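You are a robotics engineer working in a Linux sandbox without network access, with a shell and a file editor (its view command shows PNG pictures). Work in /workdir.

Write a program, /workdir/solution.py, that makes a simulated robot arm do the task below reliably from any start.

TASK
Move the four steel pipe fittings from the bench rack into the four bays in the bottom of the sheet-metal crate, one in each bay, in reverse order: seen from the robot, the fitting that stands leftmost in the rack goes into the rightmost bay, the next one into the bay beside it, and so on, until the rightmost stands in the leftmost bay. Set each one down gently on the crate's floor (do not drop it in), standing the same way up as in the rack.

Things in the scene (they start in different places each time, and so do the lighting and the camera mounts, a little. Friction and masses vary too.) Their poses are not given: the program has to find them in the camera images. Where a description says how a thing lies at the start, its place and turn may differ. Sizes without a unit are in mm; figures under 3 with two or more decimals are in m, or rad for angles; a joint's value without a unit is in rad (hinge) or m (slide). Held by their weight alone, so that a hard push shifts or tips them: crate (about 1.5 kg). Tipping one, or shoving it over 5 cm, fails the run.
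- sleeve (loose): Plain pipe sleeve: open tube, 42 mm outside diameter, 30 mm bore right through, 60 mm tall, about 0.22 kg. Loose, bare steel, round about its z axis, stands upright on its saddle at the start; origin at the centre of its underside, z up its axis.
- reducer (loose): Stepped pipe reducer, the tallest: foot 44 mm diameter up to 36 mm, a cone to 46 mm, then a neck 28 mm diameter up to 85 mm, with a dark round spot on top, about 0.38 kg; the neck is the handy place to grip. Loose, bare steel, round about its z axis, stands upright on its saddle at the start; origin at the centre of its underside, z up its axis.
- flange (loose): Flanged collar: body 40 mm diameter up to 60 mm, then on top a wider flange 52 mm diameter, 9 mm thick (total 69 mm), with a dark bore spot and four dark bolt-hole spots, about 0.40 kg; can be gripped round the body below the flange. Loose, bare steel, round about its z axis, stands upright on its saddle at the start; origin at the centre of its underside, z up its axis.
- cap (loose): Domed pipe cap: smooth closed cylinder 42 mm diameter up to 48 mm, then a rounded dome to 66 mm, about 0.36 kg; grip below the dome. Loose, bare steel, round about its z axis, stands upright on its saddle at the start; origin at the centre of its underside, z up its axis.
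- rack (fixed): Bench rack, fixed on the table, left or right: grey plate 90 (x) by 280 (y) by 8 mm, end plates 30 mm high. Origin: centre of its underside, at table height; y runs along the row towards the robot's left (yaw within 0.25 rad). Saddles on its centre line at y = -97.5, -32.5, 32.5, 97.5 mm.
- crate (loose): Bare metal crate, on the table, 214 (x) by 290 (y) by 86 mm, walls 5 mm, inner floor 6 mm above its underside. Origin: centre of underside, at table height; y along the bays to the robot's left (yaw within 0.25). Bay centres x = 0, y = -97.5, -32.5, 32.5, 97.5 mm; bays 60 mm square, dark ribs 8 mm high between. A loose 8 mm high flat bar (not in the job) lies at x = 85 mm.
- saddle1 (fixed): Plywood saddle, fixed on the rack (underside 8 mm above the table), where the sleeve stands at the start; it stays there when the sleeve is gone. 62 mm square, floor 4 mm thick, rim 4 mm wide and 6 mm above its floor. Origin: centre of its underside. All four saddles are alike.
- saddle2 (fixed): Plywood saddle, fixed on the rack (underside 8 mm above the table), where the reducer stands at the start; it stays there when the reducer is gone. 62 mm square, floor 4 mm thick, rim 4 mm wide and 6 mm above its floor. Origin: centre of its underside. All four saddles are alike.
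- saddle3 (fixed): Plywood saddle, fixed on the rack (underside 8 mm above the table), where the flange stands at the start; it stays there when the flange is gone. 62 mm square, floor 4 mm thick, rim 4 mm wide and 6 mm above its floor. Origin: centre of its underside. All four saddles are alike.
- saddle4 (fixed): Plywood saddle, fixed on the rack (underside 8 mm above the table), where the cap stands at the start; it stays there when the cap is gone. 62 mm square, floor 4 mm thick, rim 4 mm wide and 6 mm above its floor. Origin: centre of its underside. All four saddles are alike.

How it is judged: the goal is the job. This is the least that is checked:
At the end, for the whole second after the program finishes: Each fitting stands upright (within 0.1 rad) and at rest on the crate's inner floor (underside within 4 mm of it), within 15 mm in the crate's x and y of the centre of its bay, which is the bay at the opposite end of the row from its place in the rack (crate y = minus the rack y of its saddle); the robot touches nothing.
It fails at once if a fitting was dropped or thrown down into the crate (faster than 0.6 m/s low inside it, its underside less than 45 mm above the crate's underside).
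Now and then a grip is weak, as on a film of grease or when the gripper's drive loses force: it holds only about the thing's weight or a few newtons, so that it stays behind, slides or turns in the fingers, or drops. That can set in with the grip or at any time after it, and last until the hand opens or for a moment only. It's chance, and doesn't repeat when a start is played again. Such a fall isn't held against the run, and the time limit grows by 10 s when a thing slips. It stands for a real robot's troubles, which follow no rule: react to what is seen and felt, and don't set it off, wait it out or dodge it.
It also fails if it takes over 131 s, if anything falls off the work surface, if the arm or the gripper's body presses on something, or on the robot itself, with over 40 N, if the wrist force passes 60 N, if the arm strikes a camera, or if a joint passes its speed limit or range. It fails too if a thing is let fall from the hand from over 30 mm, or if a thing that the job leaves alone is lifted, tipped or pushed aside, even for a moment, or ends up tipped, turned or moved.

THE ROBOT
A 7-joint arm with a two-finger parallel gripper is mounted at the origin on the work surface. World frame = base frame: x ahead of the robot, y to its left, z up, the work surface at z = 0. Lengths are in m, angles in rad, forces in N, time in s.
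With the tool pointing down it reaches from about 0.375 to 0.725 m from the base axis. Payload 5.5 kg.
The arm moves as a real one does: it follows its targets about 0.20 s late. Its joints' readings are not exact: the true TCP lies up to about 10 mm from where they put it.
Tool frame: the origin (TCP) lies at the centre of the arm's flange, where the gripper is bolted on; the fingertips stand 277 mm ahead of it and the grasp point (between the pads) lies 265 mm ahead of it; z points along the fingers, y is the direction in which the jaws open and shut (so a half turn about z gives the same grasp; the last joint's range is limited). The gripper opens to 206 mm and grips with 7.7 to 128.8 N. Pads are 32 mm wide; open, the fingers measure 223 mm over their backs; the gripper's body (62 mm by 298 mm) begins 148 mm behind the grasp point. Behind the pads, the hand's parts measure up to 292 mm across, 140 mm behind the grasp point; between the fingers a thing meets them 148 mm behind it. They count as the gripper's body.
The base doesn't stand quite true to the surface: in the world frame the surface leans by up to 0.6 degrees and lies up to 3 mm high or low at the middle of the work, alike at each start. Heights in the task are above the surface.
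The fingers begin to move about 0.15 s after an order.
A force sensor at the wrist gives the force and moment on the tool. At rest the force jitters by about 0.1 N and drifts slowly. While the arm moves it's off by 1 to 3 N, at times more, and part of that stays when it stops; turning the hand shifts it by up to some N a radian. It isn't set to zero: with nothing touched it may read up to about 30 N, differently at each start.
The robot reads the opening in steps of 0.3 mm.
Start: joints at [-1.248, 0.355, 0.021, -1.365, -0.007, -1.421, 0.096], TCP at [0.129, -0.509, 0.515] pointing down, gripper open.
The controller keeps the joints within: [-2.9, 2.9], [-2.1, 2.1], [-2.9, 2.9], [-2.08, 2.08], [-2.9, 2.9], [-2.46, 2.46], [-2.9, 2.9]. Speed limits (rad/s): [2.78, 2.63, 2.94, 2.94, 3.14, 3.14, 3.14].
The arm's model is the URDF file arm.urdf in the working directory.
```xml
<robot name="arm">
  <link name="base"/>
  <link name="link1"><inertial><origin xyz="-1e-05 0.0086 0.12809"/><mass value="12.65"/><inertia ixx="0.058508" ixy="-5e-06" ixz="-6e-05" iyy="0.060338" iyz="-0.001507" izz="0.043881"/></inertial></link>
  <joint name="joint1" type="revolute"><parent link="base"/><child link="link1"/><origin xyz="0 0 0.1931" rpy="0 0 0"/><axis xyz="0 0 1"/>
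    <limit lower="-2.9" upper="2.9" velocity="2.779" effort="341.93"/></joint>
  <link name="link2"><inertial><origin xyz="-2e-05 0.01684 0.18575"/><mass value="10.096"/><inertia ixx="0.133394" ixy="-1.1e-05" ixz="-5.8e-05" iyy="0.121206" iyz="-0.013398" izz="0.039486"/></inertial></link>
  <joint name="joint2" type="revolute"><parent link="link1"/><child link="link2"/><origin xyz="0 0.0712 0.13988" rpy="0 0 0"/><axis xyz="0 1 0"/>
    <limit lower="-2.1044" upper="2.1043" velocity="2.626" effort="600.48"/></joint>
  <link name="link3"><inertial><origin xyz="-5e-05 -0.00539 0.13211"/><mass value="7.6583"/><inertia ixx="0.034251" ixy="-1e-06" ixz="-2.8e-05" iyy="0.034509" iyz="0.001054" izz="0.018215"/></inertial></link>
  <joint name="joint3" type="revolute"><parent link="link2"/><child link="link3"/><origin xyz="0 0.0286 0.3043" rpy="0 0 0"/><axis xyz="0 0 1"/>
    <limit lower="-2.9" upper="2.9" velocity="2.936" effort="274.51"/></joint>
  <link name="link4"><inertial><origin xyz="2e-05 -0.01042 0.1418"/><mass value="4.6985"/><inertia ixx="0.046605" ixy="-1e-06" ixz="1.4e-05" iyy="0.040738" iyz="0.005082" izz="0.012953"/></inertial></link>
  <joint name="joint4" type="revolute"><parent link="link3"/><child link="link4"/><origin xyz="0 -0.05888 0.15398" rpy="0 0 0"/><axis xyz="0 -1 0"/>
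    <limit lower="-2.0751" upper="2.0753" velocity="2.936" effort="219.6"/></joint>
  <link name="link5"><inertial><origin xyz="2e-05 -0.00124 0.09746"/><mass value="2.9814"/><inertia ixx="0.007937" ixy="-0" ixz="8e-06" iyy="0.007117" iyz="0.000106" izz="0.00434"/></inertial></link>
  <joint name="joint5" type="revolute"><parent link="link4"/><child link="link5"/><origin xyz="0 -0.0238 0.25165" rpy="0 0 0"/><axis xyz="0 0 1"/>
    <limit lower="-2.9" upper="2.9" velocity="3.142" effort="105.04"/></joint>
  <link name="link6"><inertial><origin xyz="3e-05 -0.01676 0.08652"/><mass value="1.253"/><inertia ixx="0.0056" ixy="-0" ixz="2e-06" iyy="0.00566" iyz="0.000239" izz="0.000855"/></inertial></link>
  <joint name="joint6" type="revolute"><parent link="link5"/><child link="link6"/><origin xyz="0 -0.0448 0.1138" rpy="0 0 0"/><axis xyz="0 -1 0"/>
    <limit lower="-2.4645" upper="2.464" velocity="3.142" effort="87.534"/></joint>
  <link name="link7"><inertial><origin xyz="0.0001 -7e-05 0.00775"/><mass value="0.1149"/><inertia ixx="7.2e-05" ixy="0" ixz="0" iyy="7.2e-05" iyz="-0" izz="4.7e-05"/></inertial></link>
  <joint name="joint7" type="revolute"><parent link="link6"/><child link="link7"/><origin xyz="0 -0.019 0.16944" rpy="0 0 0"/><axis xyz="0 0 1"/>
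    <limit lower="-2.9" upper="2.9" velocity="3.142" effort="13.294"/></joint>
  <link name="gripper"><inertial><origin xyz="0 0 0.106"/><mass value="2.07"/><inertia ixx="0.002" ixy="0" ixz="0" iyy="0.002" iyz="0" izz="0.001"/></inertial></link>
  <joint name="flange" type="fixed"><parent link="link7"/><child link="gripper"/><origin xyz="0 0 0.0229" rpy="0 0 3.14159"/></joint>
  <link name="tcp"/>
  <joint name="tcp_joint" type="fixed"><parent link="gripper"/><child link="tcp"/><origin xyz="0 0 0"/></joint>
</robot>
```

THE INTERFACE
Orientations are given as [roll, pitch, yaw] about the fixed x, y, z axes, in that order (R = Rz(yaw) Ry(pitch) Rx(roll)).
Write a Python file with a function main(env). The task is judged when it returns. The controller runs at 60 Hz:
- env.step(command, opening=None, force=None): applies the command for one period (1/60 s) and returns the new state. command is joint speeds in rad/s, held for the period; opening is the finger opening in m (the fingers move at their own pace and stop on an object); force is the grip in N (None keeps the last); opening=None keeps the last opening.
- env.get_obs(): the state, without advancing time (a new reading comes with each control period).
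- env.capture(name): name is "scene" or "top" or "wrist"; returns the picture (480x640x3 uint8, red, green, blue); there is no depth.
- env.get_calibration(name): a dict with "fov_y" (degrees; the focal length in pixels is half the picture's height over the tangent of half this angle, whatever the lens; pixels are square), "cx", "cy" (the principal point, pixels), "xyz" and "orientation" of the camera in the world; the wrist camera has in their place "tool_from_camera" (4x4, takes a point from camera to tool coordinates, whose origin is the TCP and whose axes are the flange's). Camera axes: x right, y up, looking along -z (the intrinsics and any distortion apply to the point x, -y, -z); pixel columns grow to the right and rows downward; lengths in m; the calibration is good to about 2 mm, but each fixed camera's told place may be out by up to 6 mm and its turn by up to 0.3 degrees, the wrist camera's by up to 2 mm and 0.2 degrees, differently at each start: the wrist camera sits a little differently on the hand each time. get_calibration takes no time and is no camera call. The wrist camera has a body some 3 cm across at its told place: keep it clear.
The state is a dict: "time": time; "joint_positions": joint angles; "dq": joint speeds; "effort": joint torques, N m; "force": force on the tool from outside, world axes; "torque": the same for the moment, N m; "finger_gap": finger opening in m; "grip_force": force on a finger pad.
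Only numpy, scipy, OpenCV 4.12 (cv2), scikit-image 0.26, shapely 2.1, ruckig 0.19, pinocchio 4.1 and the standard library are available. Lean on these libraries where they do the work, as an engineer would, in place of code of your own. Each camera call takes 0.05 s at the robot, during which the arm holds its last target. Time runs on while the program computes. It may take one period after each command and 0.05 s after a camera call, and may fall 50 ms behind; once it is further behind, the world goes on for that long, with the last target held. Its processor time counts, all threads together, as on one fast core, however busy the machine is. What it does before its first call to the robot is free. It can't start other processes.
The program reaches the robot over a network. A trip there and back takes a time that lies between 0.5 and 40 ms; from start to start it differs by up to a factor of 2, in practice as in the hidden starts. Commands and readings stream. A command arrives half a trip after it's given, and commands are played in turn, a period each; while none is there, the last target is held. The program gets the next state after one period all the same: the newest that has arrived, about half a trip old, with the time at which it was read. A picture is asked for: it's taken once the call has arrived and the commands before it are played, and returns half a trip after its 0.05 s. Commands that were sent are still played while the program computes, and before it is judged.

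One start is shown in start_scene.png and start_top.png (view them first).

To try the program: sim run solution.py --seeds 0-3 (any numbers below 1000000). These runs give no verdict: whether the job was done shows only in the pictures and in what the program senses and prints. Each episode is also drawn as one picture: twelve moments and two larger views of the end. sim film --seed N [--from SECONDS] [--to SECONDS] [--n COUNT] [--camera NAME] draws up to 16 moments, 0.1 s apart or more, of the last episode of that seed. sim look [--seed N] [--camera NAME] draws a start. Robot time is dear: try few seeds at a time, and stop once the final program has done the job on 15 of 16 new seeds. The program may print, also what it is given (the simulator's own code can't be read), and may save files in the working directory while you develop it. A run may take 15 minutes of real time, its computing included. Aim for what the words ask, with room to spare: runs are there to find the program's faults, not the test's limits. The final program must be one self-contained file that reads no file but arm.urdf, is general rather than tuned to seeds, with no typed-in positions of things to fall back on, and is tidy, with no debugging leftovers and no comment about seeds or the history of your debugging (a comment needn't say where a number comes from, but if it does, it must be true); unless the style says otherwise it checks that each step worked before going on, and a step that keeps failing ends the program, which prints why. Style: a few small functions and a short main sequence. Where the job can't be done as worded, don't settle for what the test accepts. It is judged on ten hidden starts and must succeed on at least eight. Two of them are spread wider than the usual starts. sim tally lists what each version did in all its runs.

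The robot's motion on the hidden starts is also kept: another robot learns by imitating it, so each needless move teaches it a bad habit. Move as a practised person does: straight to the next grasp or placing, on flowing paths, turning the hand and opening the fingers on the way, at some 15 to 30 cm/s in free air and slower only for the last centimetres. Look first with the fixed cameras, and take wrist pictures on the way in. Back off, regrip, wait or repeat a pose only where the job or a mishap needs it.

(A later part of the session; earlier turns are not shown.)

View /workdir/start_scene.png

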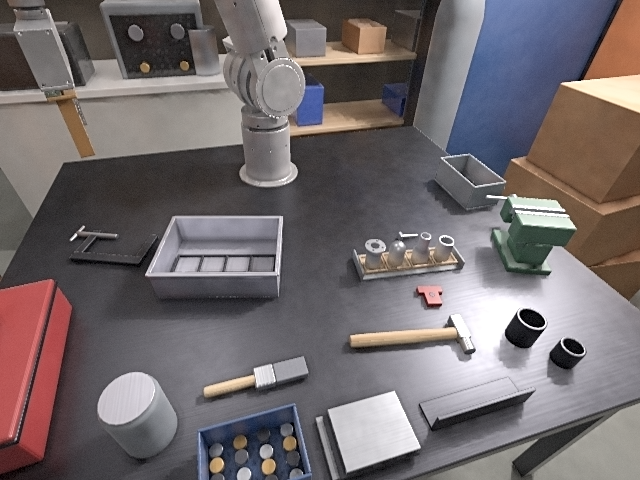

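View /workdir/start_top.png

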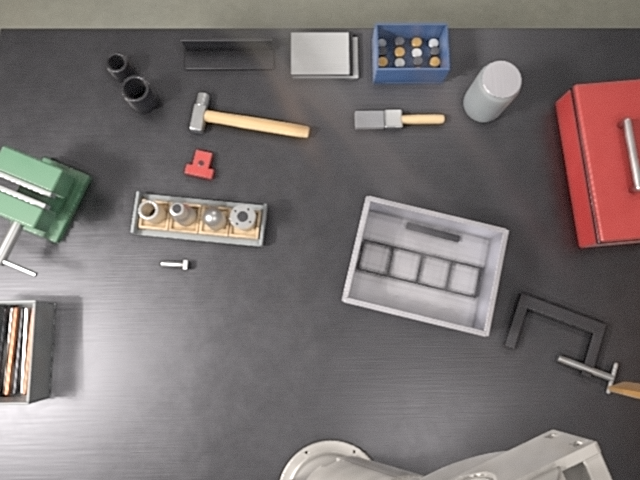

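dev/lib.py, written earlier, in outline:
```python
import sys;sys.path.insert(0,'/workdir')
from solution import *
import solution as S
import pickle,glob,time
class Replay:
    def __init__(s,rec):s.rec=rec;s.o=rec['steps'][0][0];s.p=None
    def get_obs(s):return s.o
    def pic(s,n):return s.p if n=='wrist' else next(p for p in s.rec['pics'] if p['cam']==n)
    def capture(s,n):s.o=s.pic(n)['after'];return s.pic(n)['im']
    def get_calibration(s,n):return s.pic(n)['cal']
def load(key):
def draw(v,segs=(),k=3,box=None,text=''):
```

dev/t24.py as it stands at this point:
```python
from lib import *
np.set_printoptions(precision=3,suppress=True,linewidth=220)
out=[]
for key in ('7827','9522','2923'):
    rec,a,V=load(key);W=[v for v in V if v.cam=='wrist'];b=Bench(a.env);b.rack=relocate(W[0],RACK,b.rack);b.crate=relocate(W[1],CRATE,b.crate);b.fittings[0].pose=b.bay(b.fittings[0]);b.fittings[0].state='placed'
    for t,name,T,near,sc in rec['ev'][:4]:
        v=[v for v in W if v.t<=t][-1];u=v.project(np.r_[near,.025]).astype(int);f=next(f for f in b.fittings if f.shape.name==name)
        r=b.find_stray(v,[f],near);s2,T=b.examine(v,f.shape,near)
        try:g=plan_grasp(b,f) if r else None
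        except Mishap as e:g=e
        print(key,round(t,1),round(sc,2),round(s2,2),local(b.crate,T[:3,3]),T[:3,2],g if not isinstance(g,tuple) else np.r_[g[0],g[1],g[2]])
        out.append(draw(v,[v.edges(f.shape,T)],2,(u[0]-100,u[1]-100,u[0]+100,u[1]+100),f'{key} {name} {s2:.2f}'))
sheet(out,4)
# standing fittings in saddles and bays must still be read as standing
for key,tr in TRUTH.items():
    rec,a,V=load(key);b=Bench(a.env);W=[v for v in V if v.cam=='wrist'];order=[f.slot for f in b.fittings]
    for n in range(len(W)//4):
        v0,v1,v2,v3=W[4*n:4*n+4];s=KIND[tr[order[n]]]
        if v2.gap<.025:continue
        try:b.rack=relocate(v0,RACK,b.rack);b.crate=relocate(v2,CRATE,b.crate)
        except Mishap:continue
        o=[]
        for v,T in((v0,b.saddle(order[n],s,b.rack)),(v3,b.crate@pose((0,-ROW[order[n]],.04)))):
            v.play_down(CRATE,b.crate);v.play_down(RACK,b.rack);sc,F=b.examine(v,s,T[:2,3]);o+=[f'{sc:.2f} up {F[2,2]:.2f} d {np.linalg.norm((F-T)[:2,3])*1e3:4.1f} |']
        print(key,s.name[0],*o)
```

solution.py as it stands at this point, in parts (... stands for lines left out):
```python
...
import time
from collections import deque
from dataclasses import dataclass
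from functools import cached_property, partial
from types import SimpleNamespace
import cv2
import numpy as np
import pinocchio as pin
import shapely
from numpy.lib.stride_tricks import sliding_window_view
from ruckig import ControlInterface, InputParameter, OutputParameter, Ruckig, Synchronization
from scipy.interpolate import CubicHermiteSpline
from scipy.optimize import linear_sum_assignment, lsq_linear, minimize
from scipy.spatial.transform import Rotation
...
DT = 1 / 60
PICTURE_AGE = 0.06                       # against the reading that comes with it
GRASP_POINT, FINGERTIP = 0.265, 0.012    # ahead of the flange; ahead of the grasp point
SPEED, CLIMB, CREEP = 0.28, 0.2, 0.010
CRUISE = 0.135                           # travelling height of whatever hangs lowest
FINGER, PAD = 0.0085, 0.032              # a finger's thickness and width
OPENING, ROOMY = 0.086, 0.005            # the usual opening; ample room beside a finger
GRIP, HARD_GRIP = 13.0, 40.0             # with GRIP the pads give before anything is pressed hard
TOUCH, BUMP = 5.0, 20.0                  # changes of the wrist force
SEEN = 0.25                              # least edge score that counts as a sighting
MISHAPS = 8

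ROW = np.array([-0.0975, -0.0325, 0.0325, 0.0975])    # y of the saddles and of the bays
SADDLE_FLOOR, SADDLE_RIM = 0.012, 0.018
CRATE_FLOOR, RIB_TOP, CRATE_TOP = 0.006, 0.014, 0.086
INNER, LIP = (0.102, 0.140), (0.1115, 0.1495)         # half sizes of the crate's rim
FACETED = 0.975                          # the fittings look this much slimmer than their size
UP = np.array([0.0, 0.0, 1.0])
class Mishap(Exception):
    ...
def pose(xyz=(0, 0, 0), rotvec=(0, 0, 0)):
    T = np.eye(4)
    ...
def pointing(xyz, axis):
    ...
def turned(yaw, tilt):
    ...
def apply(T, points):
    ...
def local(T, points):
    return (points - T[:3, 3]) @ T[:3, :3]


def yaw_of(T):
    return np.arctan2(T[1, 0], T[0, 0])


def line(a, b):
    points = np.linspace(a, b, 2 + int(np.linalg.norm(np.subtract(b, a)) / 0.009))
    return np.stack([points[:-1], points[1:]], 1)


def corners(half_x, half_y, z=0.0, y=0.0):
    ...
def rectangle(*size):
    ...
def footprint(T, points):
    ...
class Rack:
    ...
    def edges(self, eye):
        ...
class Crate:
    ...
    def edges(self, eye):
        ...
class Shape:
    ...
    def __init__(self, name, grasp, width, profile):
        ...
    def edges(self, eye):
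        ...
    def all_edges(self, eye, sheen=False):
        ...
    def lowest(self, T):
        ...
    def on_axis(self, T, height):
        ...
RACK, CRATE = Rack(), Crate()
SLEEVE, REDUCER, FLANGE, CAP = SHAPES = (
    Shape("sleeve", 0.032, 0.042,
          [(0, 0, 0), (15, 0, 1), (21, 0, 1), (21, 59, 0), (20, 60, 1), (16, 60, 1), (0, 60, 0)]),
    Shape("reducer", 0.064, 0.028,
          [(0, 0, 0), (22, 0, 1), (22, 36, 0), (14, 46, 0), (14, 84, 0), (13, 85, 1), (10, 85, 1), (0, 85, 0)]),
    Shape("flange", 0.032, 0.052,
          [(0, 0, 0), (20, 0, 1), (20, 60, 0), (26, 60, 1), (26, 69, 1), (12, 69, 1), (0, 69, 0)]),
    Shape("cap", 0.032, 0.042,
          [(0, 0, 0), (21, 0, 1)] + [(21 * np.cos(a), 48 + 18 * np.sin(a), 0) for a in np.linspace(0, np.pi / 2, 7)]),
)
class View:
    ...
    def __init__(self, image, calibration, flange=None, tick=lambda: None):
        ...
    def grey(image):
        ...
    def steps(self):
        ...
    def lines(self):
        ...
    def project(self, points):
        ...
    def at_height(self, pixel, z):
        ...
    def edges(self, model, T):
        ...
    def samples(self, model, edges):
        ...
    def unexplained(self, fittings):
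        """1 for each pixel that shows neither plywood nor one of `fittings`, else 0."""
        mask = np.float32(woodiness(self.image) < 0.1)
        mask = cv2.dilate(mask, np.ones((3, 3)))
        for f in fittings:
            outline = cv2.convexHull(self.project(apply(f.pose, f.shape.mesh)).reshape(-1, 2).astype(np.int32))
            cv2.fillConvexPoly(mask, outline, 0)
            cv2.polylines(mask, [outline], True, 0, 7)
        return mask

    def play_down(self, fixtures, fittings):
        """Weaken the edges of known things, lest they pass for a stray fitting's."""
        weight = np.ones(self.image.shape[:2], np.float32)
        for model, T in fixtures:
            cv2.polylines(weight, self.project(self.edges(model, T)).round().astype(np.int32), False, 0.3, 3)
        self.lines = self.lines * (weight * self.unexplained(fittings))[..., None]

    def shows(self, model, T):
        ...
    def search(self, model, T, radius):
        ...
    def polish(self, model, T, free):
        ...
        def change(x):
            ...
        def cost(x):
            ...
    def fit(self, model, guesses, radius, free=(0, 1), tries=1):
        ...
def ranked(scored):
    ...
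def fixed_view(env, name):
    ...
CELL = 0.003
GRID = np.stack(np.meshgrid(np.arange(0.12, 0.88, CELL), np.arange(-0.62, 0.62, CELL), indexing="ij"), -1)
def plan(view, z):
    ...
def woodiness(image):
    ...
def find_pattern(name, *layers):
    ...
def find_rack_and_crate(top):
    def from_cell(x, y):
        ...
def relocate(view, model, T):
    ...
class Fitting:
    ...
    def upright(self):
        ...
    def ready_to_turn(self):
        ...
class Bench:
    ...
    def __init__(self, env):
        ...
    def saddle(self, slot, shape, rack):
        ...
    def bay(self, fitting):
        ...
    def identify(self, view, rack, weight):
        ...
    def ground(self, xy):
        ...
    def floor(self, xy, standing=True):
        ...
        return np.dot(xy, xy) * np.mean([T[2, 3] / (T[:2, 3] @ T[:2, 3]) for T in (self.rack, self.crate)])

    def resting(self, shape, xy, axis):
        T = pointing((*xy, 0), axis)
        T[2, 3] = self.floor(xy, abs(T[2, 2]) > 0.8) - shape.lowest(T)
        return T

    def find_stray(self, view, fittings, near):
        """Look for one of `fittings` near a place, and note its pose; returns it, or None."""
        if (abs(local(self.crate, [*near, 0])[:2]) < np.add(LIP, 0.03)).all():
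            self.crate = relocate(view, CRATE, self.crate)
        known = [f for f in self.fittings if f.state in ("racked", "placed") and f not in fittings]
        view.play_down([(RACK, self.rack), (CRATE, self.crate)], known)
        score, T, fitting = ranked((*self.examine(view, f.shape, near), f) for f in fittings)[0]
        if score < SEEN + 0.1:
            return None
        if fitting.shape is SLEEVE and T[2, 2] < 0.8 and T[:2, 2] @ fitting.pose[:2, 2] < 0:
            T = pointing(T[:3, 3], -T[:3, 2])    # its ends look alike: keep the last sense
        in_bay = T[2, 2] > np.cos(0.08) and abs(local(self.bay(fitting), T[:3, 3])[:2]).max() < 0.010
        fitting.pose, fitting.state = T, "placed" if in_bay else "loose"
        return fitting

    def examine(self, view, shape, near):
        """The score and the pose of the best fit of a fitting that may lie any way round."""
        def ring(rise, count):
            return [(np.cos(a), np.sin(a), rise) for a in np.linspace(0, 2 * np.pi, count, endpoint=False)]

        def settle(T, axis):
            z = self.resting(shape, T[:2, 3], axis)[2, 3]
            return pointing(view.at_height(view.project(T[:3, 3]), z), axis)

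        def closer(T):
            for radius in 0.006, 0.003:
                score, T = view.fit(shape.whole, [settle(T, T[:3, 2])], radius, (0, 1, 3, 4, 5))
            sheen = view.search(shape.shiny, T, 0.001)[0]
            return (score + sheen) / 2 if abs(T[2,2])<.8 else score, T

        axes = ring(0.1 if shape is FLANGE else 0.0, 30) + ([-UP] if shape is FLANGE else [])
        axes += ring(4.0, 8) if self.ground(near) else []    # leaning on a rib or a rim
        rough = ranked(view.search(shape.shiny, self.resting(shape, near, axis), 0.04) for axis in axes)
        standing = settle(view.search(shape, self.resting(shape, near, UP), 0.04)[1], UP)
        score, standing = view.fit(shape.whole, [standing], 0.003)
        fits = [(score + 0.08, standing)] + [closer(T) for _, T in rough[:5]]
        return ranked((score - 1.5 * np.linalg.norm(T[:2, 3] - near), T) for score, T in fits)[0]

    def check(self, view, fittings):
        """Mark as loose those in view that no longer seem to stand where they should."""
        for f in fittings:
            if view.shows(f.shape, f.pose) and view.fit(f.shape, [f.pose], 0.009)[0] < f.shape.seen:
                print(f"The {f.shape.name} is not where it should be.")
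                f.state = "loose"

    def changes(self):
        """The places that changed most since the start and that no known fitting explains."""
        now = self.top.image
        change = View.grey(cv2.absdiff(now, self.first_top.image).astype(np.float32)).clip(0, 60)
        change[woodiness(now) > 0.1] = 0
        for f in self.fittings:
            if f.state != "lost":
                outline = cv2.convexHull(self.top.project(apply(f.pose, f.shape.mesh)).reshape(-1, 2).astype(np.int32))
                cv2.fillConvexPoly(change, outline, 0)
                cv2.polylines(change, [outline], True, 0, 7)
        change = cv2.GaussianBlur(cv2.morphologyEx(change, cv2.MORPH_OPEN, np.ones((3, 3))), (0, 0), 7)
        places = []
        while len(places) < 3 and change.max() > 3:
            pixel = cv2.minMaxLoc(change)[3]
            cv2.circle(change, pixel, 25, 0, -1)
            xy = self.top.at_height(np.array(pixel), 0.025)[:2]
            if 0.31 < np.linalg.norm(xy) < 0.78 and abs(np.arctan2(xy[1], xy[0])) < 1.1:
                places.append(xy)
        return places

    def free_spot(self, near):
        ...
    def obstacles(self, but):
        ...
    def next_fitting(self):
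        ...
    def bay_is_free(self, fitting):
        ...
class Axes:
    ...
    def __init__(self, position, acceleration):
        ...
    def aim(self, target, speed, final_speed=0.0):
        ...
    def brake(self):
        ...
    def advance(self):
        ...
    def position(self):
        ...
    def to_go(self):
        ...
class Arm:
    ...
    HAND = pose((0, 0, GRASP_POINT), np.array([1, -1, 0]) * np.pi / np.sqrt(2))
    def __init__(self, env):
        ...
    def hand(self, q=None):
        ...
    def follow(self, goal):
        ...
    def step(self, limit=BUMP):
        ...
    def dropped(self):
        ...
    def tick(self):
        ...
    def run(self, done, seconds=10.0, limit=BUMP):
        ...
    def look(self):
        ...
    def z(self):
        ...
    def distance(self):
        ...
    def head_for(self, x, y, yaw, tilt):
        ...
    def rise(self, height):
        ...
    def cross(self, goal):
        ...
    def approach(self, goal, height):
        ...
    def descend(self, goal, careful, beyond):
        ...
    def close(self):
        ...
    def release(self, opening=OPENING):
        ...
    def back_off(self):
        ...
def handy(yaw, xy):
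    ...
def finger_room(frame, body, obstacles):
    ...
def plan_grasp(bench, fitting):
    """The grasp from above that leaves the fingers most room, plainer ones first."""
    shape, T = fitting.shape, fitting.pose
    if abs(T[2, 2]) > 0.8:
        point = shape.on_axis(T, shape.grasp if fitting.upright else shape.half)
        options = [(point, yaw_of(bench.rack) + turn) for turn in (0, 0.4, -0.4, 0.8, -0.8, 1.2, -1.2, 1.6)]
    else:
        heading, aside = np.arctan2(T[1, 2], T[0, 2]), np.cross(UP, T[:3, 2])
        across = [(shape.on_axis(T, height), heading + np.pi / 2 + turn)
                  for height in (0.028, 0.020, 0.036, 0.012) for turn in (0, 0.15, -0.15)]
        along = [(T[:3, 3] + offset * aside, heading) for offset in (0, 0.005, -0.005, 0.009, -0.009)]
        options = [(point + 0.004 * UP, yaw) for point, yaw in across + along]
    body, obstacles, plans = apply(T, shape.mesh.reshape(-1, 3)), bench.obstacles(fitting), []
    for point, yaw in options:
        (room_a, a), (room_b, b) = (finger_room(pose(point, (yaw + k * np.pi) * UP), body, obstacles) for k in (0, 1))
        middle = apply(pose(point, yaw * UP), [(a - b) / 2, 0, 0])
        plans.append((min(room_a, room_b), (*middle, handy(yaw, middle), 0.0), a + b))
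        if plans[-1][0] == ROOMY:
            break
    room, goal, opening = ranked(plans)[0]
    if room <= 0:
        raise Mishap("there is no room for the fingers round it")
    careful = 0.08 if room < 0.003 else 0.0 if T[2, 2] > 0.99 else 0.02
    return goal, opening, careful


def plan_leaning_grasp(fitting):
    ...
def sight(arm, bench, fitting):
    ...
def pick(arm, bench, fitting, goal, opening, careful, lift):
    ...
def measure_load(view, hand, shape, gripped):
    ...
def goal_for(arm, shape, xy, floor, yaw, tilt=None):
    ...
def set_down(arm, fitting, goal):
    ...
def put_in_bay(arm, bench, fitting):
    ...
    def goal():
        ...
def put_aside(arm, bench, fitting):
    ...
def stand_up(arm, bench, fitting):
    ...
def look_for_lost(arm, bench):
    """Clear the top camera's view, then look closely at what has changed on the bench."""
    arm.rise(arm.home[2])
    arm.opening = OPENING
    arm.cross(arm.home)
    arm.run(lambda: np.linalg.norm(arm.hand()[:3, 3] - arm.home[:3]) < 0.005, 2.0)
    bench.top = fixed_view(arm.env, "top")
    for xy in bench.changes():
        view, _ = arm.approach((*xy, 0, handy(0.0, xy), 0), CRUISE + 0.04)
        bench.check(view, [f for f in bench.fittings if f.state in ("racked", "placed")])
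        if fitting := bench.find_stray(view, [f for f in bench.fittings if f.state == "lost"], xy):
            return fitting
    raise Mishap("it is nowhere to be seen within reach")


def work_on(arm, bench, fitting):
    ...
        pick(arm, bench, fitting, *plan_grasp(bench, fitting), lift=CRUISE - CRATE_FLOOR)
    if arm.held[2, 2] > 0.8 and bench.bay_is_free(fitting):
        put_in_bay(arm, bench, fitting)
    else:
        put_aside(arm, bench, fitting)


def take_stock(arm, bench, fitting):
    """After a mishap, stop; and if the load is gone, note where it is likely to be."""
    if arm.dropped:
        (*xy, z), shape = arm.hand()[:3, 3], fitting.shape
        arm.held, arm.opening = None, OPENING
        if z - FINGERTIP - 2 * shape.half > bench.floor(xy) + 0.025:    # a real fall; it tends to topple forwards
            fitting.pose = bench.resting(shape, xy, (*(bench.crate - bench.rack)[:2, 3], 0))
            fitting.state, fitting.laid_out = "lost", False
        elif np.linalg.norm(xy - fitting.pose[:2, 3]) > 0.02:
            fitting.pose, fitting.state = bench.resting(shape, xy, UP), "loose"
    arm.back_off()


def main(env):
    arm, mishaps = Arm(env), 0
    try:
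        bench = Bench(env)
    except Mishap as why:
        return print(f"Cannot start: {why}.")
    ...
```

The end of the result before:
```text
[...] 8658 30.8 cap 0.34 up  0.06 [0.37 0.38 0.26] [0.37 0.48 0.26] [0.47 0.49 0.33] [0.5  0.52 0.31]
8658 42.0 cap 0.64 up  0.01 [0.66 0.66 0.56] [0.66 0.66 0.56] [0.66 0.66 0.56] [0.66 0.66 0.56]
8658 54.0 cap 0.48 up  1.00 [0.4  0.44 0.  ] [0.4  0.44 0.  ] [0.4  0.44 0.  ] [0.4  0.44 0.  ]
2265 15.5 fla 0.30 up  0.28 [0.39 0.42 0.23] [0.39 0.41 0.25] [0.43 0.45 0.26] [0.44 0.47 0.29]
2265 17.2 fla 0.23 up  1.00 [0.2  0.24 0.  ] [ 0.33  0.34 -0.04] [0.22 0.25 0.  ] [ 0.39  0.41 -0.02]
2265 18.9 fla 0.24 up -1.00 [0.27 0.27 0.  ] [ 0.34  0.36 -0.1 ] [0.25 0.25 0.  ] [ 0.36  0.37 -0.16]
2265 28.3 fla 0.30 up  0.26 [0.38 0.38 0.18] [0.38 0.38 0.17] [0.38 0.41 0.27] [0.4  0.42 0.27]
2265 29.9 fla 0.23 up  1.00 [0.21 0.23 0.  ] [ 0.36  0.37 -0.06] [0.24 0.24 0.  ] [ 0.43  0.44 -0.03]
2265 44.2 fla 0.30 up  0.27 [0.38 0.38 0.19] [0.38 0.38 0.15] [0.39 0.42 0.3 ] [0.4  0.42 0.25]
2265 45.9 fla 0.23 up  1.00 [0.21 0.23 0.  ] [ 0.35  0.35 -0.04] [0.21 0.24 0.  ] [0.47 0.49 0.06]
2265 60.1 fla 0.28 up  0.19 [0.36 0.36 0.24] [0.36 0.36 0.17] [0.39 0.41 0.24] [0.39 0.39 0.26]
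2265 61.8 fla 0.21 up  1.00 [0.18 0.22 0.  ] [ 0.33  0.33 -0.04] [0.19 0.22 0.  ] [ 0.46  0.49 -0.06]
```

```bash
cd /workdir && python3 - <<'E'
s=open('solution.py').read()
def rep(a,b):
    global s
    assert s.count(a)==1,a
    s=s.replace(a,b)
a=s.index("        def closer(T):");b=s.index("    def check(self")
s=s[:a]+'''        def closer(T):
            for radius in 0.006, 0.003:
                score, T = view.fit(shape.whole, [settle(T, T[:3, 2])], radius, range(6))
            if abs(T[2, 2]) < 0.8:
                score = 0.75 * (score + view.search(shape.shiny, T, 0.001)[0])
            return score, settle(T, T[:3, 2])

        axes = ring(0.1 if shape is FLANGE else 0.0, 30) + ([-UP] if shape is FLANGE else [])
        if self.ground(near):    # it may lean on a rib or a rim
            axes += ring(4.0, 8) + ring(0.35, 18) + ring(-0.25, 18)
        rough = ranked(view.search(shape.shiny, self.resting(shape, near, axis), 0.04) for axis in axes)
        standing = settle(view.search(shape, self.resting(shape, near, UP), 0.04)[1], UP)
        score, standing = view.fit(shape.whole, [standing], 0.003)
        fits = [(score + 0.1, standing)] + [closer(T) for _, T in rough[:6]]
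        return ranked((score - 1.5 * np.linalg.norm(T[:2, 3] - near), T) for score, T in fits)[0]

'''+s[b:]
open('solution.py','w').write(s)
E
python3 dev/bench.py
```

View /workdir/a.png

```text
8574 25.6 sleeve old 0.65 new 0.93 [0.748 0.218 0.015] [ 0.454 -0.887 -0.086] moved 3 cpu 1.61
8574 35.9 sleeve old 0.64 new 0.88 [ 0.403 -0.08   0.019] [-0.175 -0.984  0.011] moved 1 cpu 1.82
8574 48.5 sleeve old 0.91 new 0.90 [ 0.404 -0.076  0.028] [0. 0. 1.] moved 0 cpu 1.39
1920 22.7 reducer old 0.75 new 1.02 [ 0.423 -0.03   0.018] [-0.918  0.394 -0.046] moved 1 cpu 1.51
1920 35.1 reducer old 0.73 new 1.03 [ 0.36  -0.198  0.018] [ 0.475  0.868 -0.143] moved 0 cpu 1.46
1920 48.3 reducer old 0.85 new 0.76 [ 0.358 -0.204  0.04 ] [0. 0. 1.] moved 10 cpu 1.64
7827 20.3 flange old 0.48 new 0.25 [ 0.616 -0.309  0.038] [0.144 0.958 0.247] moved 21 cpu 3.68
7827 31.2 flange old 0.51 new 0.47 [ 0.659 -0.358  0.04 ] [ 0.04   0.079 -0.996] moved 4 cpu 3.12
7827 44.4 flange old 0.71 new 0.87 [ 0.318 -0.26   0.022] [0.585 0.801 0.127] moved 0 cpu 1.73
7827 56.8 flange old 0.86 new 0.88 [ 0.317 -0.264  0.033] [0. 0. 1.] moved 0 cpu 1.70
9522 20.0 flange old 0.50 new 0.28 [ 0.446 -0.266  0.041] [ 0.037  0.122 -0.992] moved 5 cpu 2.95
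9522 30.3 flange old 0.61 new 0.51 [ 0.526 -0.207  0.04 ] [-0.022  0.015 -1.   ] moved 0 cpu 2.76
9522 43.7 flange old 0.67 new 0.85 [0.276 0.299 0.022] [-0.774  0.624  0.11 ] moved 1 cpu 1.63
9522 56.3 flange old 0.85 new 0.86 [0.28  0.296 0.033] [0. 0. 1.] moved 0 cpu 1.53
2923 17.9 reducer old 0.36 new 0.38 [ 0.666 -0.221  0.036] [0.13  0.918 0.375] moved 55 cpu 3.49
2923 26.5 reducer old 0.59 new 0.67 [ 0.543 -0.301  0.019] [-0.075 -0.993 -0.096] moved 0 cpu 3.01
2923 27.9 reducer old 0.66 new 0.84 [ 0.542 -0.301  0.019] [-0.073 -0.993 -0.088] moved 0 cpu 3.14
2923 28.7 reducer old 0.65 new 0.84 [ 0.542 -0.301  0.019] [-0.074 -0.992 -0.104] moved 1 cpu 3.40
2923 29.5 reducer old 0.69 new 0.85 [ 0.542 -0.301  0.019] [-0.072 -0.992 -0.105] moved 0 cpu 3.47
2923 30.4 reducer old 0.65 new 0.84 [ 0.542 -0.301  0.019] [-0.071 -0.992 -0.107] moved 0 cpu 3.04
2923 31.3 reducer old 0.65 new 0.83 [ 0.542 -0.301  0.019] [-0.073 -0.992 -0.106] moved 0 cpu 3.62
2293 32.9 cap old 0.32 new 0.48 [0.462 0.258 0.041] [-0.781  0.551  0.295] moved 20 cpu 2.97
2293 34.6 cap old 0.45 new 0.37 [0.41  0.408 0.026] [-0.997  0.065  0.038] moved 105 cpu 2.81
8658 30.8 cap old 0.35 new 0.62 [ 0.427 -0.028  0.032] [ 0.839 -0.544 -0.023] moved 1 cpu 2.57
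8658 42.0 cap old 0.66 new 0.96 [0.284 0.297 0.019] [ 0.719 -0.694 -0.029] moved 0 cpu 1.37
8658 54.0 cap old 0.48 new 0.50 [0.285 0.296 0.031] [0. 0. 1.] moved 0 cpu 1.36
2265 15.5 flange old 0.35 new 0.52 [0.551 0.359 0.04 ] [0.259 0.931 0.257] moved 1 cpu 2.56
2265 17.2 flange old 0.34 new 0.25 [0.454 0.254 0.032] [0. 0. 1.] moved 61 cpu 1.67
2265 18.9 flange old 0.28 new 0.34 [0.515 0.33  0.049] [ 0.214  0.901 -0.378] moved 27 cpu 2.80
2265 28.3 flange old 0.34 new 0.49 [0.563 0.358 0.042] [0.154 0.931 0.33 ] moved 4 cpu 2.62
2265 29.9 flange old 0.37 new 0.25 [0.454 0.253 0.032] [0. 0. 1.] moved 61 cpu 1.50
2265 44.2 flange old 0.34 new 0.51 [0.563 0.358 0.042] [0.157 0.939 0.307] moved 3 cpu 3.57
2265 45.9 flange old 0.39 new 0.25 [0.439 0.259 0.021] [0.08  0.99  0.117] moved 76 cpu 1.47
2265 60.1 flange old 0.30 new 0.52 [0.562 0.357 0.042] [0.194 0.927 0.321] moved 4 cpu 2.87
2265 61.8 flange old 0.36 new 0.23 [0.454 0.255 0.032] [0. 0. 1.] moved 73 cpu 1.78
2265 68.0 flange old 0.44 new 0.36 [0.528 0.297 0.035] [-0.974  0.204  0.094] moved 81 cpu 3.30
```

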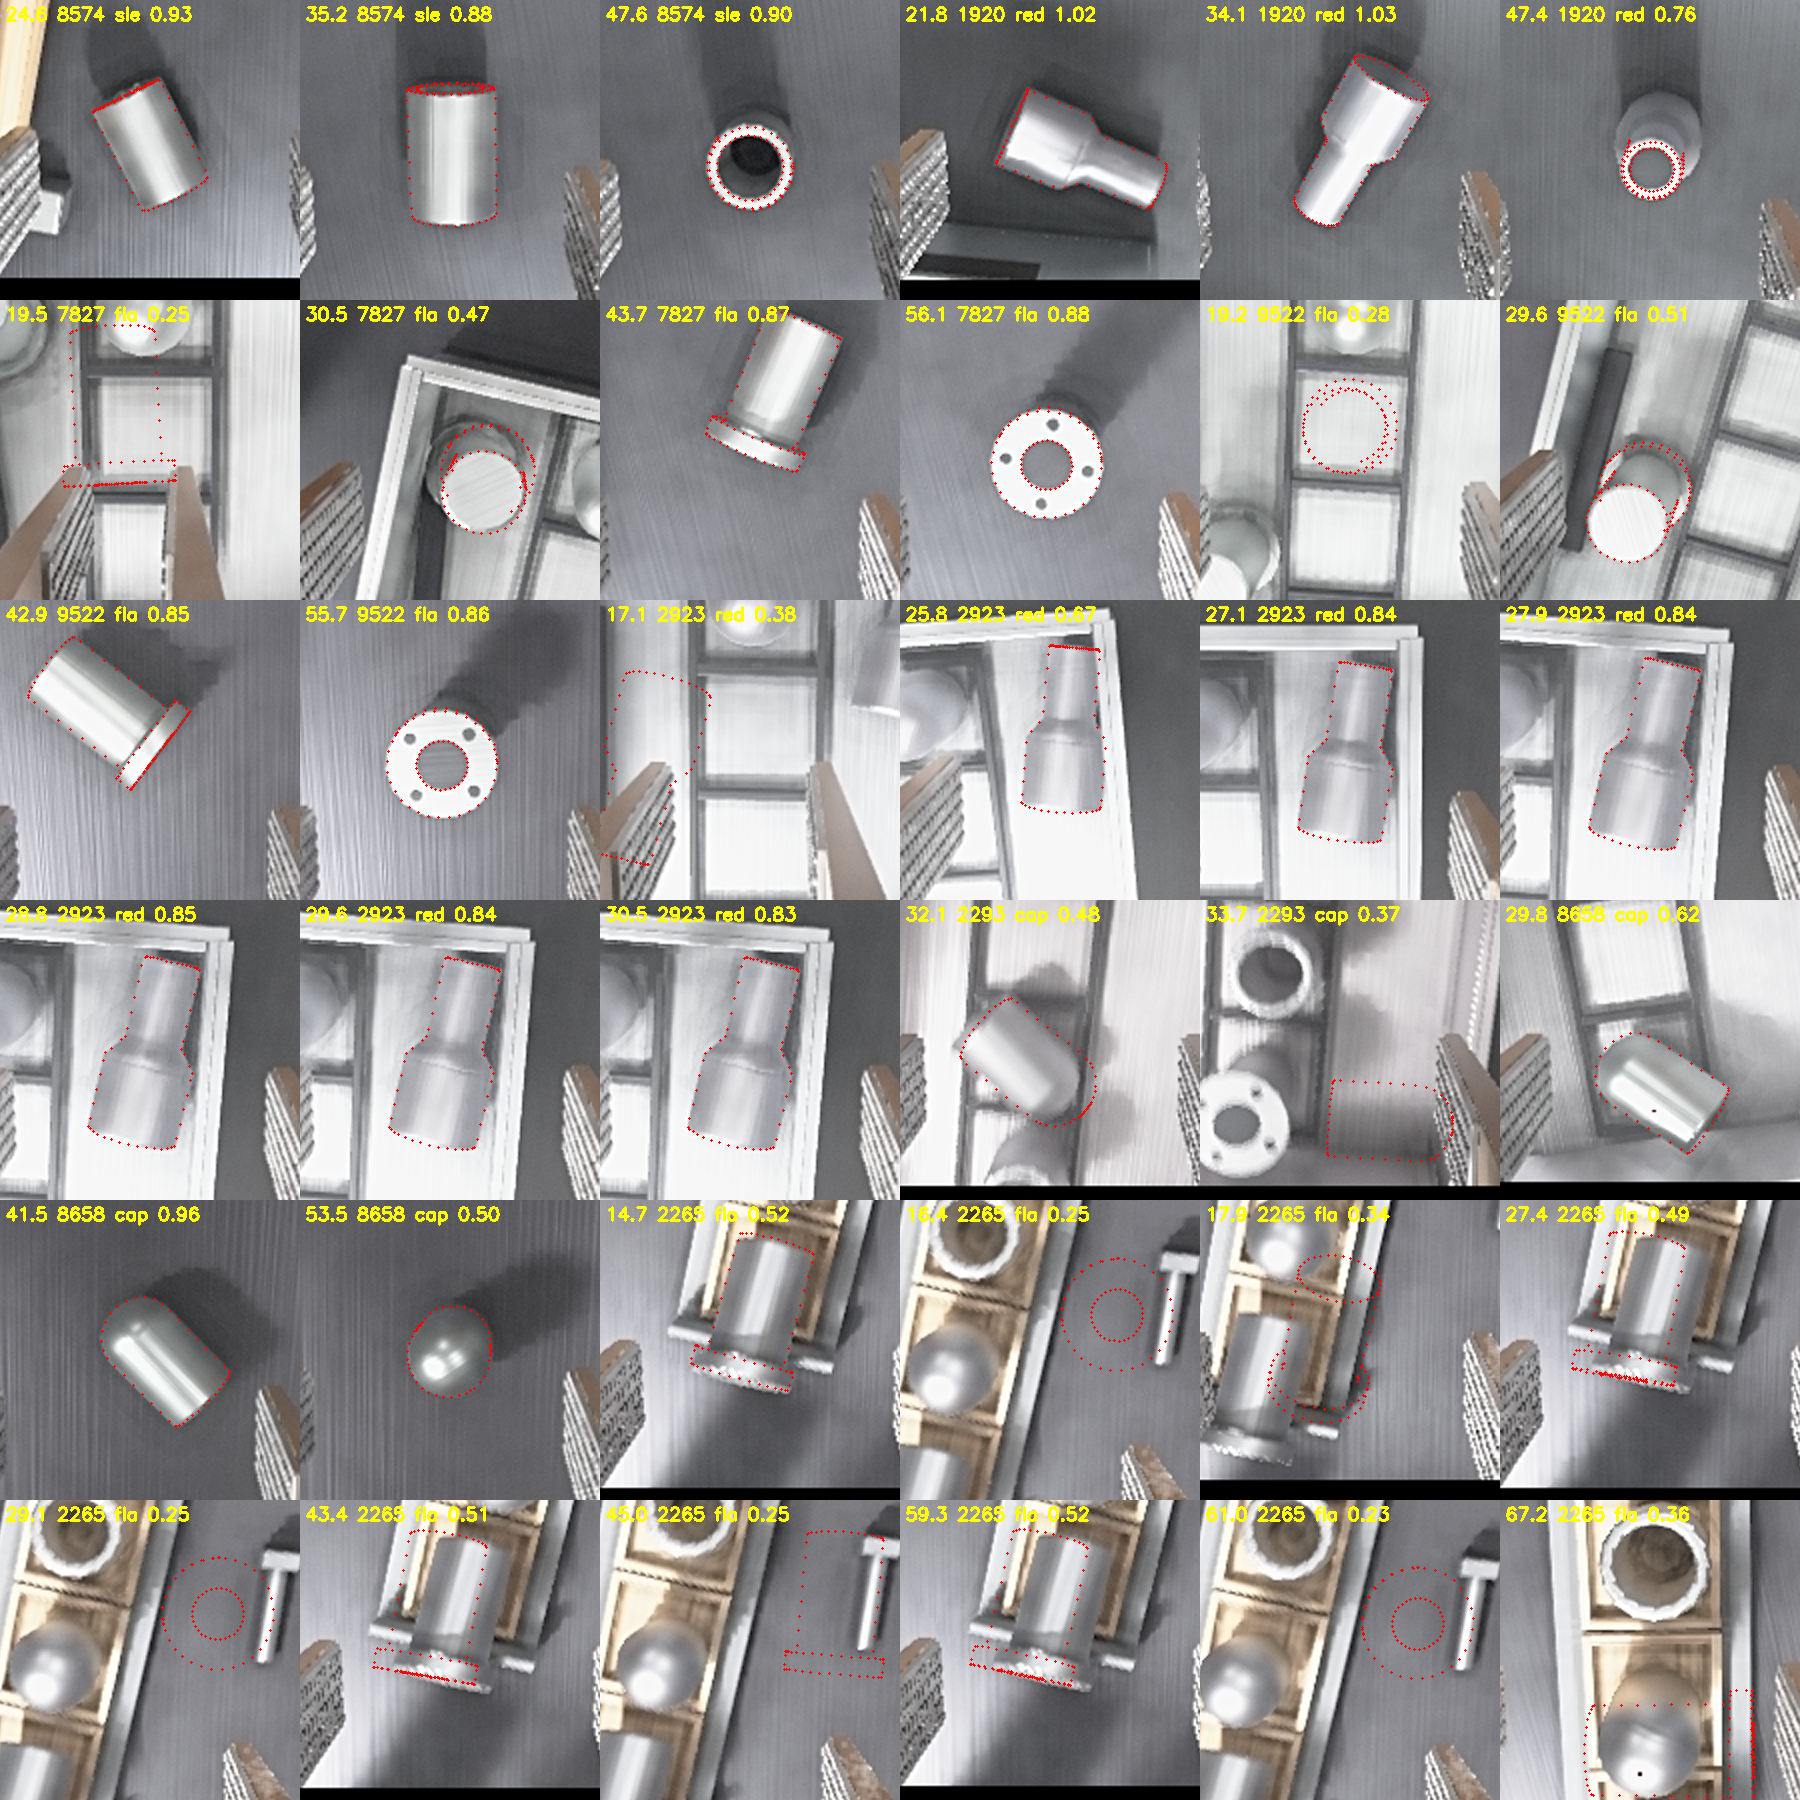

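```bash
cd /workdir && python3 - <<'E'
s=open('solution.py').read()
def rep(a,b):
    global s
    assert s.count(a)==1,a
    s=s.replace(a,b)
rep('''        if self.ground(near):    # it may lean on a rib or a rim
            axes += ring(4.0, 8) + ring(0.35, 18) + ring(-0.25, 18)
''','''        axes += ring(4.0, 8) if self.ground(near) else []    # leaning on a rib or a rim
''')
open('solution.py','w').write(s)
E
python3 dev/bench.py | awk '{print $1,$2,$3,$6,$7,$(NF-2),$NF}' | column -c 160
cat > dev/t27.py <<'E'
from lib import *
for key,tr in TRUTH.items():
    rec,a,V=load(key);b=Bench(a.env);W=[v for v in V if v.cam=='wrist'];order=[f.slot for f in b.fittings]
    for n in range(len(W)//4):
        v0,v1,v2,v3=W[4*n:4*n+4];s=KIND[tr[order[n]]]
        if v2.gap<.025:continue
        try:b.rack=relocate(v0,RACK,b.rack);b.crate=relocate(v2,CRATE,b.crate)
        except Mishap:continue
        o=[]
        for v,T in((v0,b.saddle(order[n],s,b.rack)),(v3,b.crate@pose((0,-ROW[order[n]],.04)))):
            v.play_down([(CRATE,b.crate),(RACK,b.rack)],[]);sc,F=b.examine(v,s,T[:2,3]);o+=[f'{sc:.2f} up {F[2,2]:.2f} d {np.linalg.norm((F-T)[:2,3])*1e3:4.1f} |']
        print(key,s.name[0],*o)
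E
python3 dev/t27.py | sort -k2,2
```

```text
1450 c 0.44 up 1.00 d 16.4 | 0.42 up 1.00 d  6.8 |
2233 c 0.32 up 0.96 d 44.7 | 0.41 up 1.00 d  1.6 |
2625 c 0.37 up -0.04 d 27.8 | 0.43 up 1.00 d  9.3 |
7543 c 0.33 up 1.00 d  3.4 | 0.48 up 1.00 d  6.8 |
8073 c 0.34 up 1.00 d  1.6 | 0.53 up 1.00 d 12.9 |
1450 f 0.67 up 1.00 d  3.3 | 0.59 up 1.00 d  3.0 |
2233 f 0.53 up 0.97 d 12.3 | 0.52 up 1.00 d  4.5 |
7543 f 0.76 up 1.00 d  1.6 | 0.64 up 1.00 d  2.7 |
8073 f 0.44 up 1.00 d  1.3 | 0.64 up 1.00 d  2.3 |
8574 f 0.56 up 1.00 d  2.8 | 0.58 up 1.00 d  4.0 |
1450 r 0.72 up 1.00 d  1.9 | 0.61 up 1.00 d  3.0 |
2233 r 0.36 up 1.00 d  3.4 | 0.51 up 1.00 d  3.4 |
7543 r 0.63 up 1.00 d  2.2 | 0.47 up -0.16 d 17.4 |
8073 r 0.54 up 1.00 d  1.0 | 0.59 up 1.00 d  4.3 |
1920 s 0.51 up 0.97 d  5.4 | 0.71 up 1.00 d  8.0 |
2233 s 0.48 up 1.00 d  2.6 | 0.54 up 1.00 d  2.8 |
7543 s 0.57 up 1.00 d  2.6 | 0.58 up 1.00 d  0.9 |
8073 s 0.47 up 0.96 d  7.5 | 0.71 up 1.00 d  4.4 |
bash: column: command not found
```

```bash
cd /workdir && python3 - <<'E'
s=open('solution.py').read()
def rep(a,b):
    global s
    assert s.count(a)==1,a
    s=s.replace(a,b)
rep('''        """1 for each pixel that shows neither plywood nor one of `fittings`, else 0."""
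        mask = np.float32(woodiness(self.image) < 0.1)
        mask = cv2.dilate(mask, np.ones((3, 3)))
''','''        """0 for each pixel that shows one of `fittings`, 1 for the others."""
        mask = np.ones(self.image.shape[:2], np.float32)
''')
rep('''        weight = np.ones(self.image.shape[:2], np.float32)
        for model, T in fixtures:
            cv2.polylines(weight, self.project(self.edges(model, T)).round().astype(np.int32), False, 0.3, 3)
        self.lines = self.lines * (weight * self.unexplained(fittings))[..., None]
''','''        weight = self.unexplained(fittings)
        for model, T in fixtures:
            cv2.polylines(weight, self.project(self.edges(model, T)).round().astype(np.int32), False, 0.3, 3)
        self.lines = self.lines * weight[..., None]
''')
rep('''        standing = settle(view.search(shape, self.resting(shape, near, UP), 0.04)[1], UP)
        score, standing = view.fit(shape.whole, [standing], 0.003)
        fits = [(score + 0.1, standing)] +''','''        if self.ground(near) is RACK:    # there it can stand only on a saddle
            standing = view.search(shape, self.saddle(abs(ROW - local(self.rack, [*near, 0])[1]).argmin(), shape, self.rack), 0.006)[1]
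        else:
            standing = settle(view.search(shape, self.resting(shape, near, UP), 0.04)[1], UP)
        score, standing = view.fit(shape.whole, [standing], 0.002)
        fits = [(score + 0.15, standing)] +''')
open('solution.py','w').write(s)
E
python3 dev/bench.py | awk '{print $1,$2,$3,$6,$7,$(NF-2),$NF}' | paste - - -
python3 dev/t27.py | sort -k2,2
```

```text
8574 25.6 sleeve new 0.93 3 1.49	8574 35.9 sleeve new 0.88 1 1.43	8574 48.5 sleeve new 0.95 0 1.30
1920 22.7 reducer new 1.02 1 1.42	1920 35.1 reducer new 1.03 0 1.45	1920 48.3 reducer new 0.81 10 1.48
7827 20.3 flange new 0.32 48 2.22	7827 31.2 flange new 0.50 9 2.15	7827 44.4 flange new 0.87 0 1.58
7827 56.8 flange new 0.93 0 1.57	9522 20.0 flange new 0.28 43 2.20	9522 30.3 flange new 0.51 0 2.20
9522 43.7 flange new 0.85 1 1.25	9522 56.3 flange new 0.91 0 1.48	2923 17.9 reducer new 0.30 3 2.25
2923 26.5 reducer new 0.67 0 2.39	2923 27.9 reducer new 0.82 0 2.20	2923 28.7 reducer new 0.85 0 2.44
2923 29.5 reducer new 0.85 0 2.42	2923 30.4 reducer new 0.84 0 2.29	2923 31.3 reducer new 0.83 0 2.27
2293 32.9 cap new 0.47 23 1.87	2293 34.6 cap new 0.37 69 1.89	8658 30.8 cap new 0.62 1 1.95
8658 42.0 cap new 0.96 0 1.25	8658 54.0 cap new 0.55 0 1.18	2265 15.5 flange new 0.48 1 1.73
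2265 17.2 flange new 0.30 61 1.32	2265 18.9 flange new 0.35 59 1.35	2265 28.3 flange new 0.54 15 1.59
2265 29.9 flange new 0.30 61 1.68	2265 44.2 flange new 0.54 15 1.72	2265 45.9 flange new 0.30 62 1.48
2265 60.1 flange new 0.46 15 1.60	2265 61.8 flange new 0.28 73 1.66	2265 68.0 flange new 0.48 51 1.87
1450 c 0.43 up 1.00 d  4.2 | 0.47 up 1.00 d  6.8 |
2233 c 0.58 up 1.00 d  1.8 | 0.46 up 1.00 d  1.6 |
2625 c 0.46 up 1.00 d  0.3 | 0.48 up 1.00 d  9.3 |
7543 c 0.51 up 1.00 d  3.5 | 0.53 up 1.00 d  6.8 |
8073 c 0.54 up 1.00 d  1.7 | 0.58 up 1.00 d 12.9 |
1450 f 0.73 up 1.00 d  3.2 | 0.64 up 1.00 d  3.0 |
2233 f 0.57 up 1.00 d  3.6 | 0.57 up 1.00 d  4.5 |
7543 f 0.81 up 1.00 d  1.2 | 0.69 up 1.00 d  2.7 |
8073 f 0.54 up 1.00 d  1.5 | 0.69 up 1.00 d  2.3 |
8574 f 0.66 up 1.00 d  2.6 | 0.63 up 1.00 d  4.0 |
1450 r 0.78 up 1.00 d  1.4 | 0.66 up 1.00 d  3.0 |
2233 r 0.48 up 1.00 d  3.4 | 0.56 up 1.00 d  3.4 |
7543 r 0.74 up 1.00 d  2.0 | 0.47 up -0.16 d 17.4 |
8073 r 0.61 up 1.00 d  1.5 | 0.64 up 1.00 d  4.3 |
1920 s 0.57 up 1.00 d  0.2 | 0.76 up 1.00 d  8.0 |
2233 s 0.60 up 1.00 d  1.9 | 0.59 up 1.00 d  2.8 |
7543 s 0.66 up 1.00 d  2.4 | 0.63 up 1.00 d  0.9 |
8073 s 0.54 up 1.00 d  2.1 | 0.76 up 1.00 d  4.4 |
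```

```bash
cd /workdir && python3 - <<'E'
s=open('solution.py').read()
def rep(a,b):
    global s
    assert s.count(a)==1,a
    s=s.replace(a,b)
a=s.index("    def find_stray(self");b=s.index("    def check(self")
s=s[:a]+'''    def find_stray(self, view, fittings, near):
        """Look for one of `fittings` near a place, and note its pose; returns it, or None."""
        if (abs(local(self.crate, [*near, 0])[:2]) < np.add(LIP, 0.03)).all():
            self.crate = relocate(view, CRATE, self.crate)
        known = [f for f in self.fittings if f.state in ("racked", "placed") and f not in fittings]
        view.play_down([(RACK, self.rack), (CRATE, self.crate)], known)
        score, T, fitting = ranked((*self.examine(view, f.shape, near), f) for f in fittings)[0]
        if score < FOUND:
            return None
        if fitting.shape is SLEEVE and T[2, 2] < 0.8 and T[:2, 2] @ fitting.pose[:2, 2] < 0:
            T = pointing(T[:3, 3], -T[:3, 2])    # its ends look alike: keep the last sense
        in_bay = T[2, 2] > np.cos(0.08) and abs(local(self.bay(fitting), T[:3, 3])[:2]).max() < 0.010
        fitting.pose, fitting.state = T, "placed" if in_bay else "loose"
        return fitting

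    def examine(self, view, shape, near):
        """The score and the pose of the best fit of a fitting that may lie any way round."""
        axes = all_round(0.1 if shape is FLANGE else 0.0, 30) + ([-UP] if shape is FLANGE else [])
        axes += all_round(4.0, 8) if self.ground(near) else []    # leaning on a rib or a rim
        rough = ranked(view.search(shape.shiny, self.resting(shape, near, axis), 0.06) for axis in axes)
        fits = [self.fit_standing(view, shape, near)] + [self.fit_fallen(view, shape, T) for _, T in rough[:6]]
        return ranked((score - 1.5 * np.linalg.norm(T[:2, 3] - near), T) for score, T in fits)[0]

    def settle(self, view, shape, T):
        """T moved along the line of sight until the fitting rests on the ground."""
        z = self.resting(shape, T[:2, 3], T[:3, 2])[2, 3]
        return pointing(view.at_height(view.project(T[:3, 3]), z), T[:3, 2])

    def fit_standing(self, view, shape, near):
        if self.ground(near) is RACK:    # there it can stand only on a saddle
            slot = abs(ROW - local(self.rack, [*near, 0])[1]).argmin()
            T = view.search(shape, self.saddle(slot, shape, self.rack), 0.006)[1]
        else:
            T = self.settle(view, shape, view.search(shape, self.resting(shape, near, UP), 0.04)[1])
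        score, T = view.fit(shape.whole, [T], 0.002)
        return score + 0.15, T    # to match a lying one, whose sheen counts too

    def fit_fallen(self, view, shape, T):
        for radius in 0.006, 0.003:
            score, T = view.fit(shape.whole, [self.settle(view, shape, T)], radius, range(6))
        if abs(T[2, 2]) < 0.8:
            score = 0.75 * (score + view.search(shape.shiny, T, 0.001)[0])
        return score, self.settle(view, shape, T)

'''+s[b:]
rep('''def line(a, b):''','''def all_round(rise, count):
    return [(np.cos(a), np.sin(a), rise) for a in np.linspace(0, 2 * np.pi, count, endpoint=False)]


def line(a, b):''')
rep("SEEN = 0.25                              # least edge score that counts as a sighting",
    "SEEN, FOUND = 0.25, 0.42                 # least edge scores: of a thing in its place, of a stray")
rep('''        change[woodiness(now) > 0.1] = 0
        for f in self.fittings:
            if f.state != "lost":
                outline = cv2.convexHull(self.top.project(apply(f.pose, f.shape.mesh)).reshape(-1, 2).astype(np.int32))
                cv2.fillConvexPoly(change, outline, 0)
                cv2.polylines(change, [outline], True, 0, 7)
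''','''        change *= (woodiness(now) < 0.1) * self.top.unexplained(f for f in self.fittings if f.state != "lost")
''')
rep('''    careful = 0.08 if room < 0.003 else 0.0 if T[2, 2] > 0.99 else 0.02
    return goal, opening, careful
''','''    careful = 0.0 if T[2, 2] > 0.99 else 0.045 if bench.ground(T[:2, 3]) else 0.02
    return goal, opening, careful if room > 0.003 else 0.08
''')
rep('''    for xy in bench.changes():
''','''    saddles = [bench.saddle(f.slot, f.shape, bench.rack)[:2, 3] for f in bench.fittings if f.state == "lost"]
    for xy in bench.changes() + saddles:    # back on its saddle, it would show no change
''')
a=s.index("def take_stock(");b=s.index("def main(")
s=s[:a]+'''def take_stock(arm, bench, fitting):
    """After a mishap, stop; and if the load is gone, note where to look for it."""
    if arm.dropped:
        (*xy, z), shape = arm.hand(arm.obs["joint_positions"] - 0.15 * arm.obs["dq"])[:3, 3], fitting.shape
        arm.held, arm.opening = None, OPENING
        fell = z - FINGERTIP - 2 * shape.half > bench.floor(xy) + 0.025
        if fell or np.linalg.norm(xy - fitting.pose[:2, 3]) > 0.02:
            forwards = *(bench.crate - bench.rack)[:2, 3], 0    # the way it tends to topple
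            fitting.pose = bench.resting(shape, xy, forwards if fell else UP)
            fitting.state, fitting.laid_out = "loose", False
    arm.back_off()


'''+s[b:]
open('solution.py','w').write(s)
E
python3 dev/bench.py | awk '{print $1,$2,$3,$6,$7,$(NF-2),$NF}' | paste - - -
python3 - <<'E'
import sys;sys.path.insert(0,'dev')
from lib import *
rec,a,V=load('2265');print({k:type(v) for k,v in rec['steps'][0][0].items()})
E
```

```text
8574 25.6 sleeve new 0.93 3 1.87	8574 35.9 sleeve new 0.88 1 1.99	8574 48.5 sleeve new 0.95 0 1.63
1920 22.7 reducer new 1.02 1 1.72	1920 35.1 reducer new 1.03 0 1.71	1920 48.3 reducer new 0.81 10 1.97
7827 20.3 flange new 0.32 48 3.11	7827 31.2 flange new 0.50 9 2.97	7827 44.4 flange new 0.87 0 2.14
7827 56.8 flange new 0.93 0 1.95	9522 20.0 flange new 0.28 43 2.91	9522 30.3 flange new 0.51 0 2.96
9522 43.7 flange new 0.85 1 1.98	9522 56.3 flange new 0.91 0 2.14	2923 17.9 reducer new 0.38 106 2.90
2923 26.5 reducer new 0.67 0 2.92	2923 27.9 reducer new 0.82 0 2.84	2923 28.7 reducer new 0.85 0 2.88
2923 29.5 reducer new 0.85 0 3.10	2923 30.4 reducer new 0.84 0 2.59	2923 31.3 reducer new 0.83 0 2.75
2293 32.9 cap new 0.47 23 2.55	2293 34.6 cap new 0.37 69 2.58	8658 30.8 cap new 0.62 1 2.53
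8658 42.0 cap new 0.96 0 1.69	8658 54.0 cap new 0.55 0 1.66	2265 15.5 flange new 0.47 1 2.48
2265 17.2 flange new 0.30 61 2.06	2265 18.9 flange new 0.38 62 2.64	2265 28.3 flange new 0.54 15 2.54
2265 29.9 flange new 0.30 61 2.09	2265 44.2 flange new 0.54 15 2.39	2265 45.9 flange new 0.30 62 2.00
2265 60.1 flange new 0.46 15 2.13	2265 61.8 flange new 0.33 94 2.03	2265 68.0 flange new 0.22 97 2.98
{'time': <class 'float'>, 'joint_positions': <class 'numpy.ndarray'>, 'dq': <class 'numpy.ndarray'>, 'effort': <class 'numpy.ndarray'>, 'force': <class 'numpy.ndarray'>, 'torque': <class 'numpy.ndarray'>, 'grip_force': <class 'float'>, 'finger_gap': <class 'float'>}
```

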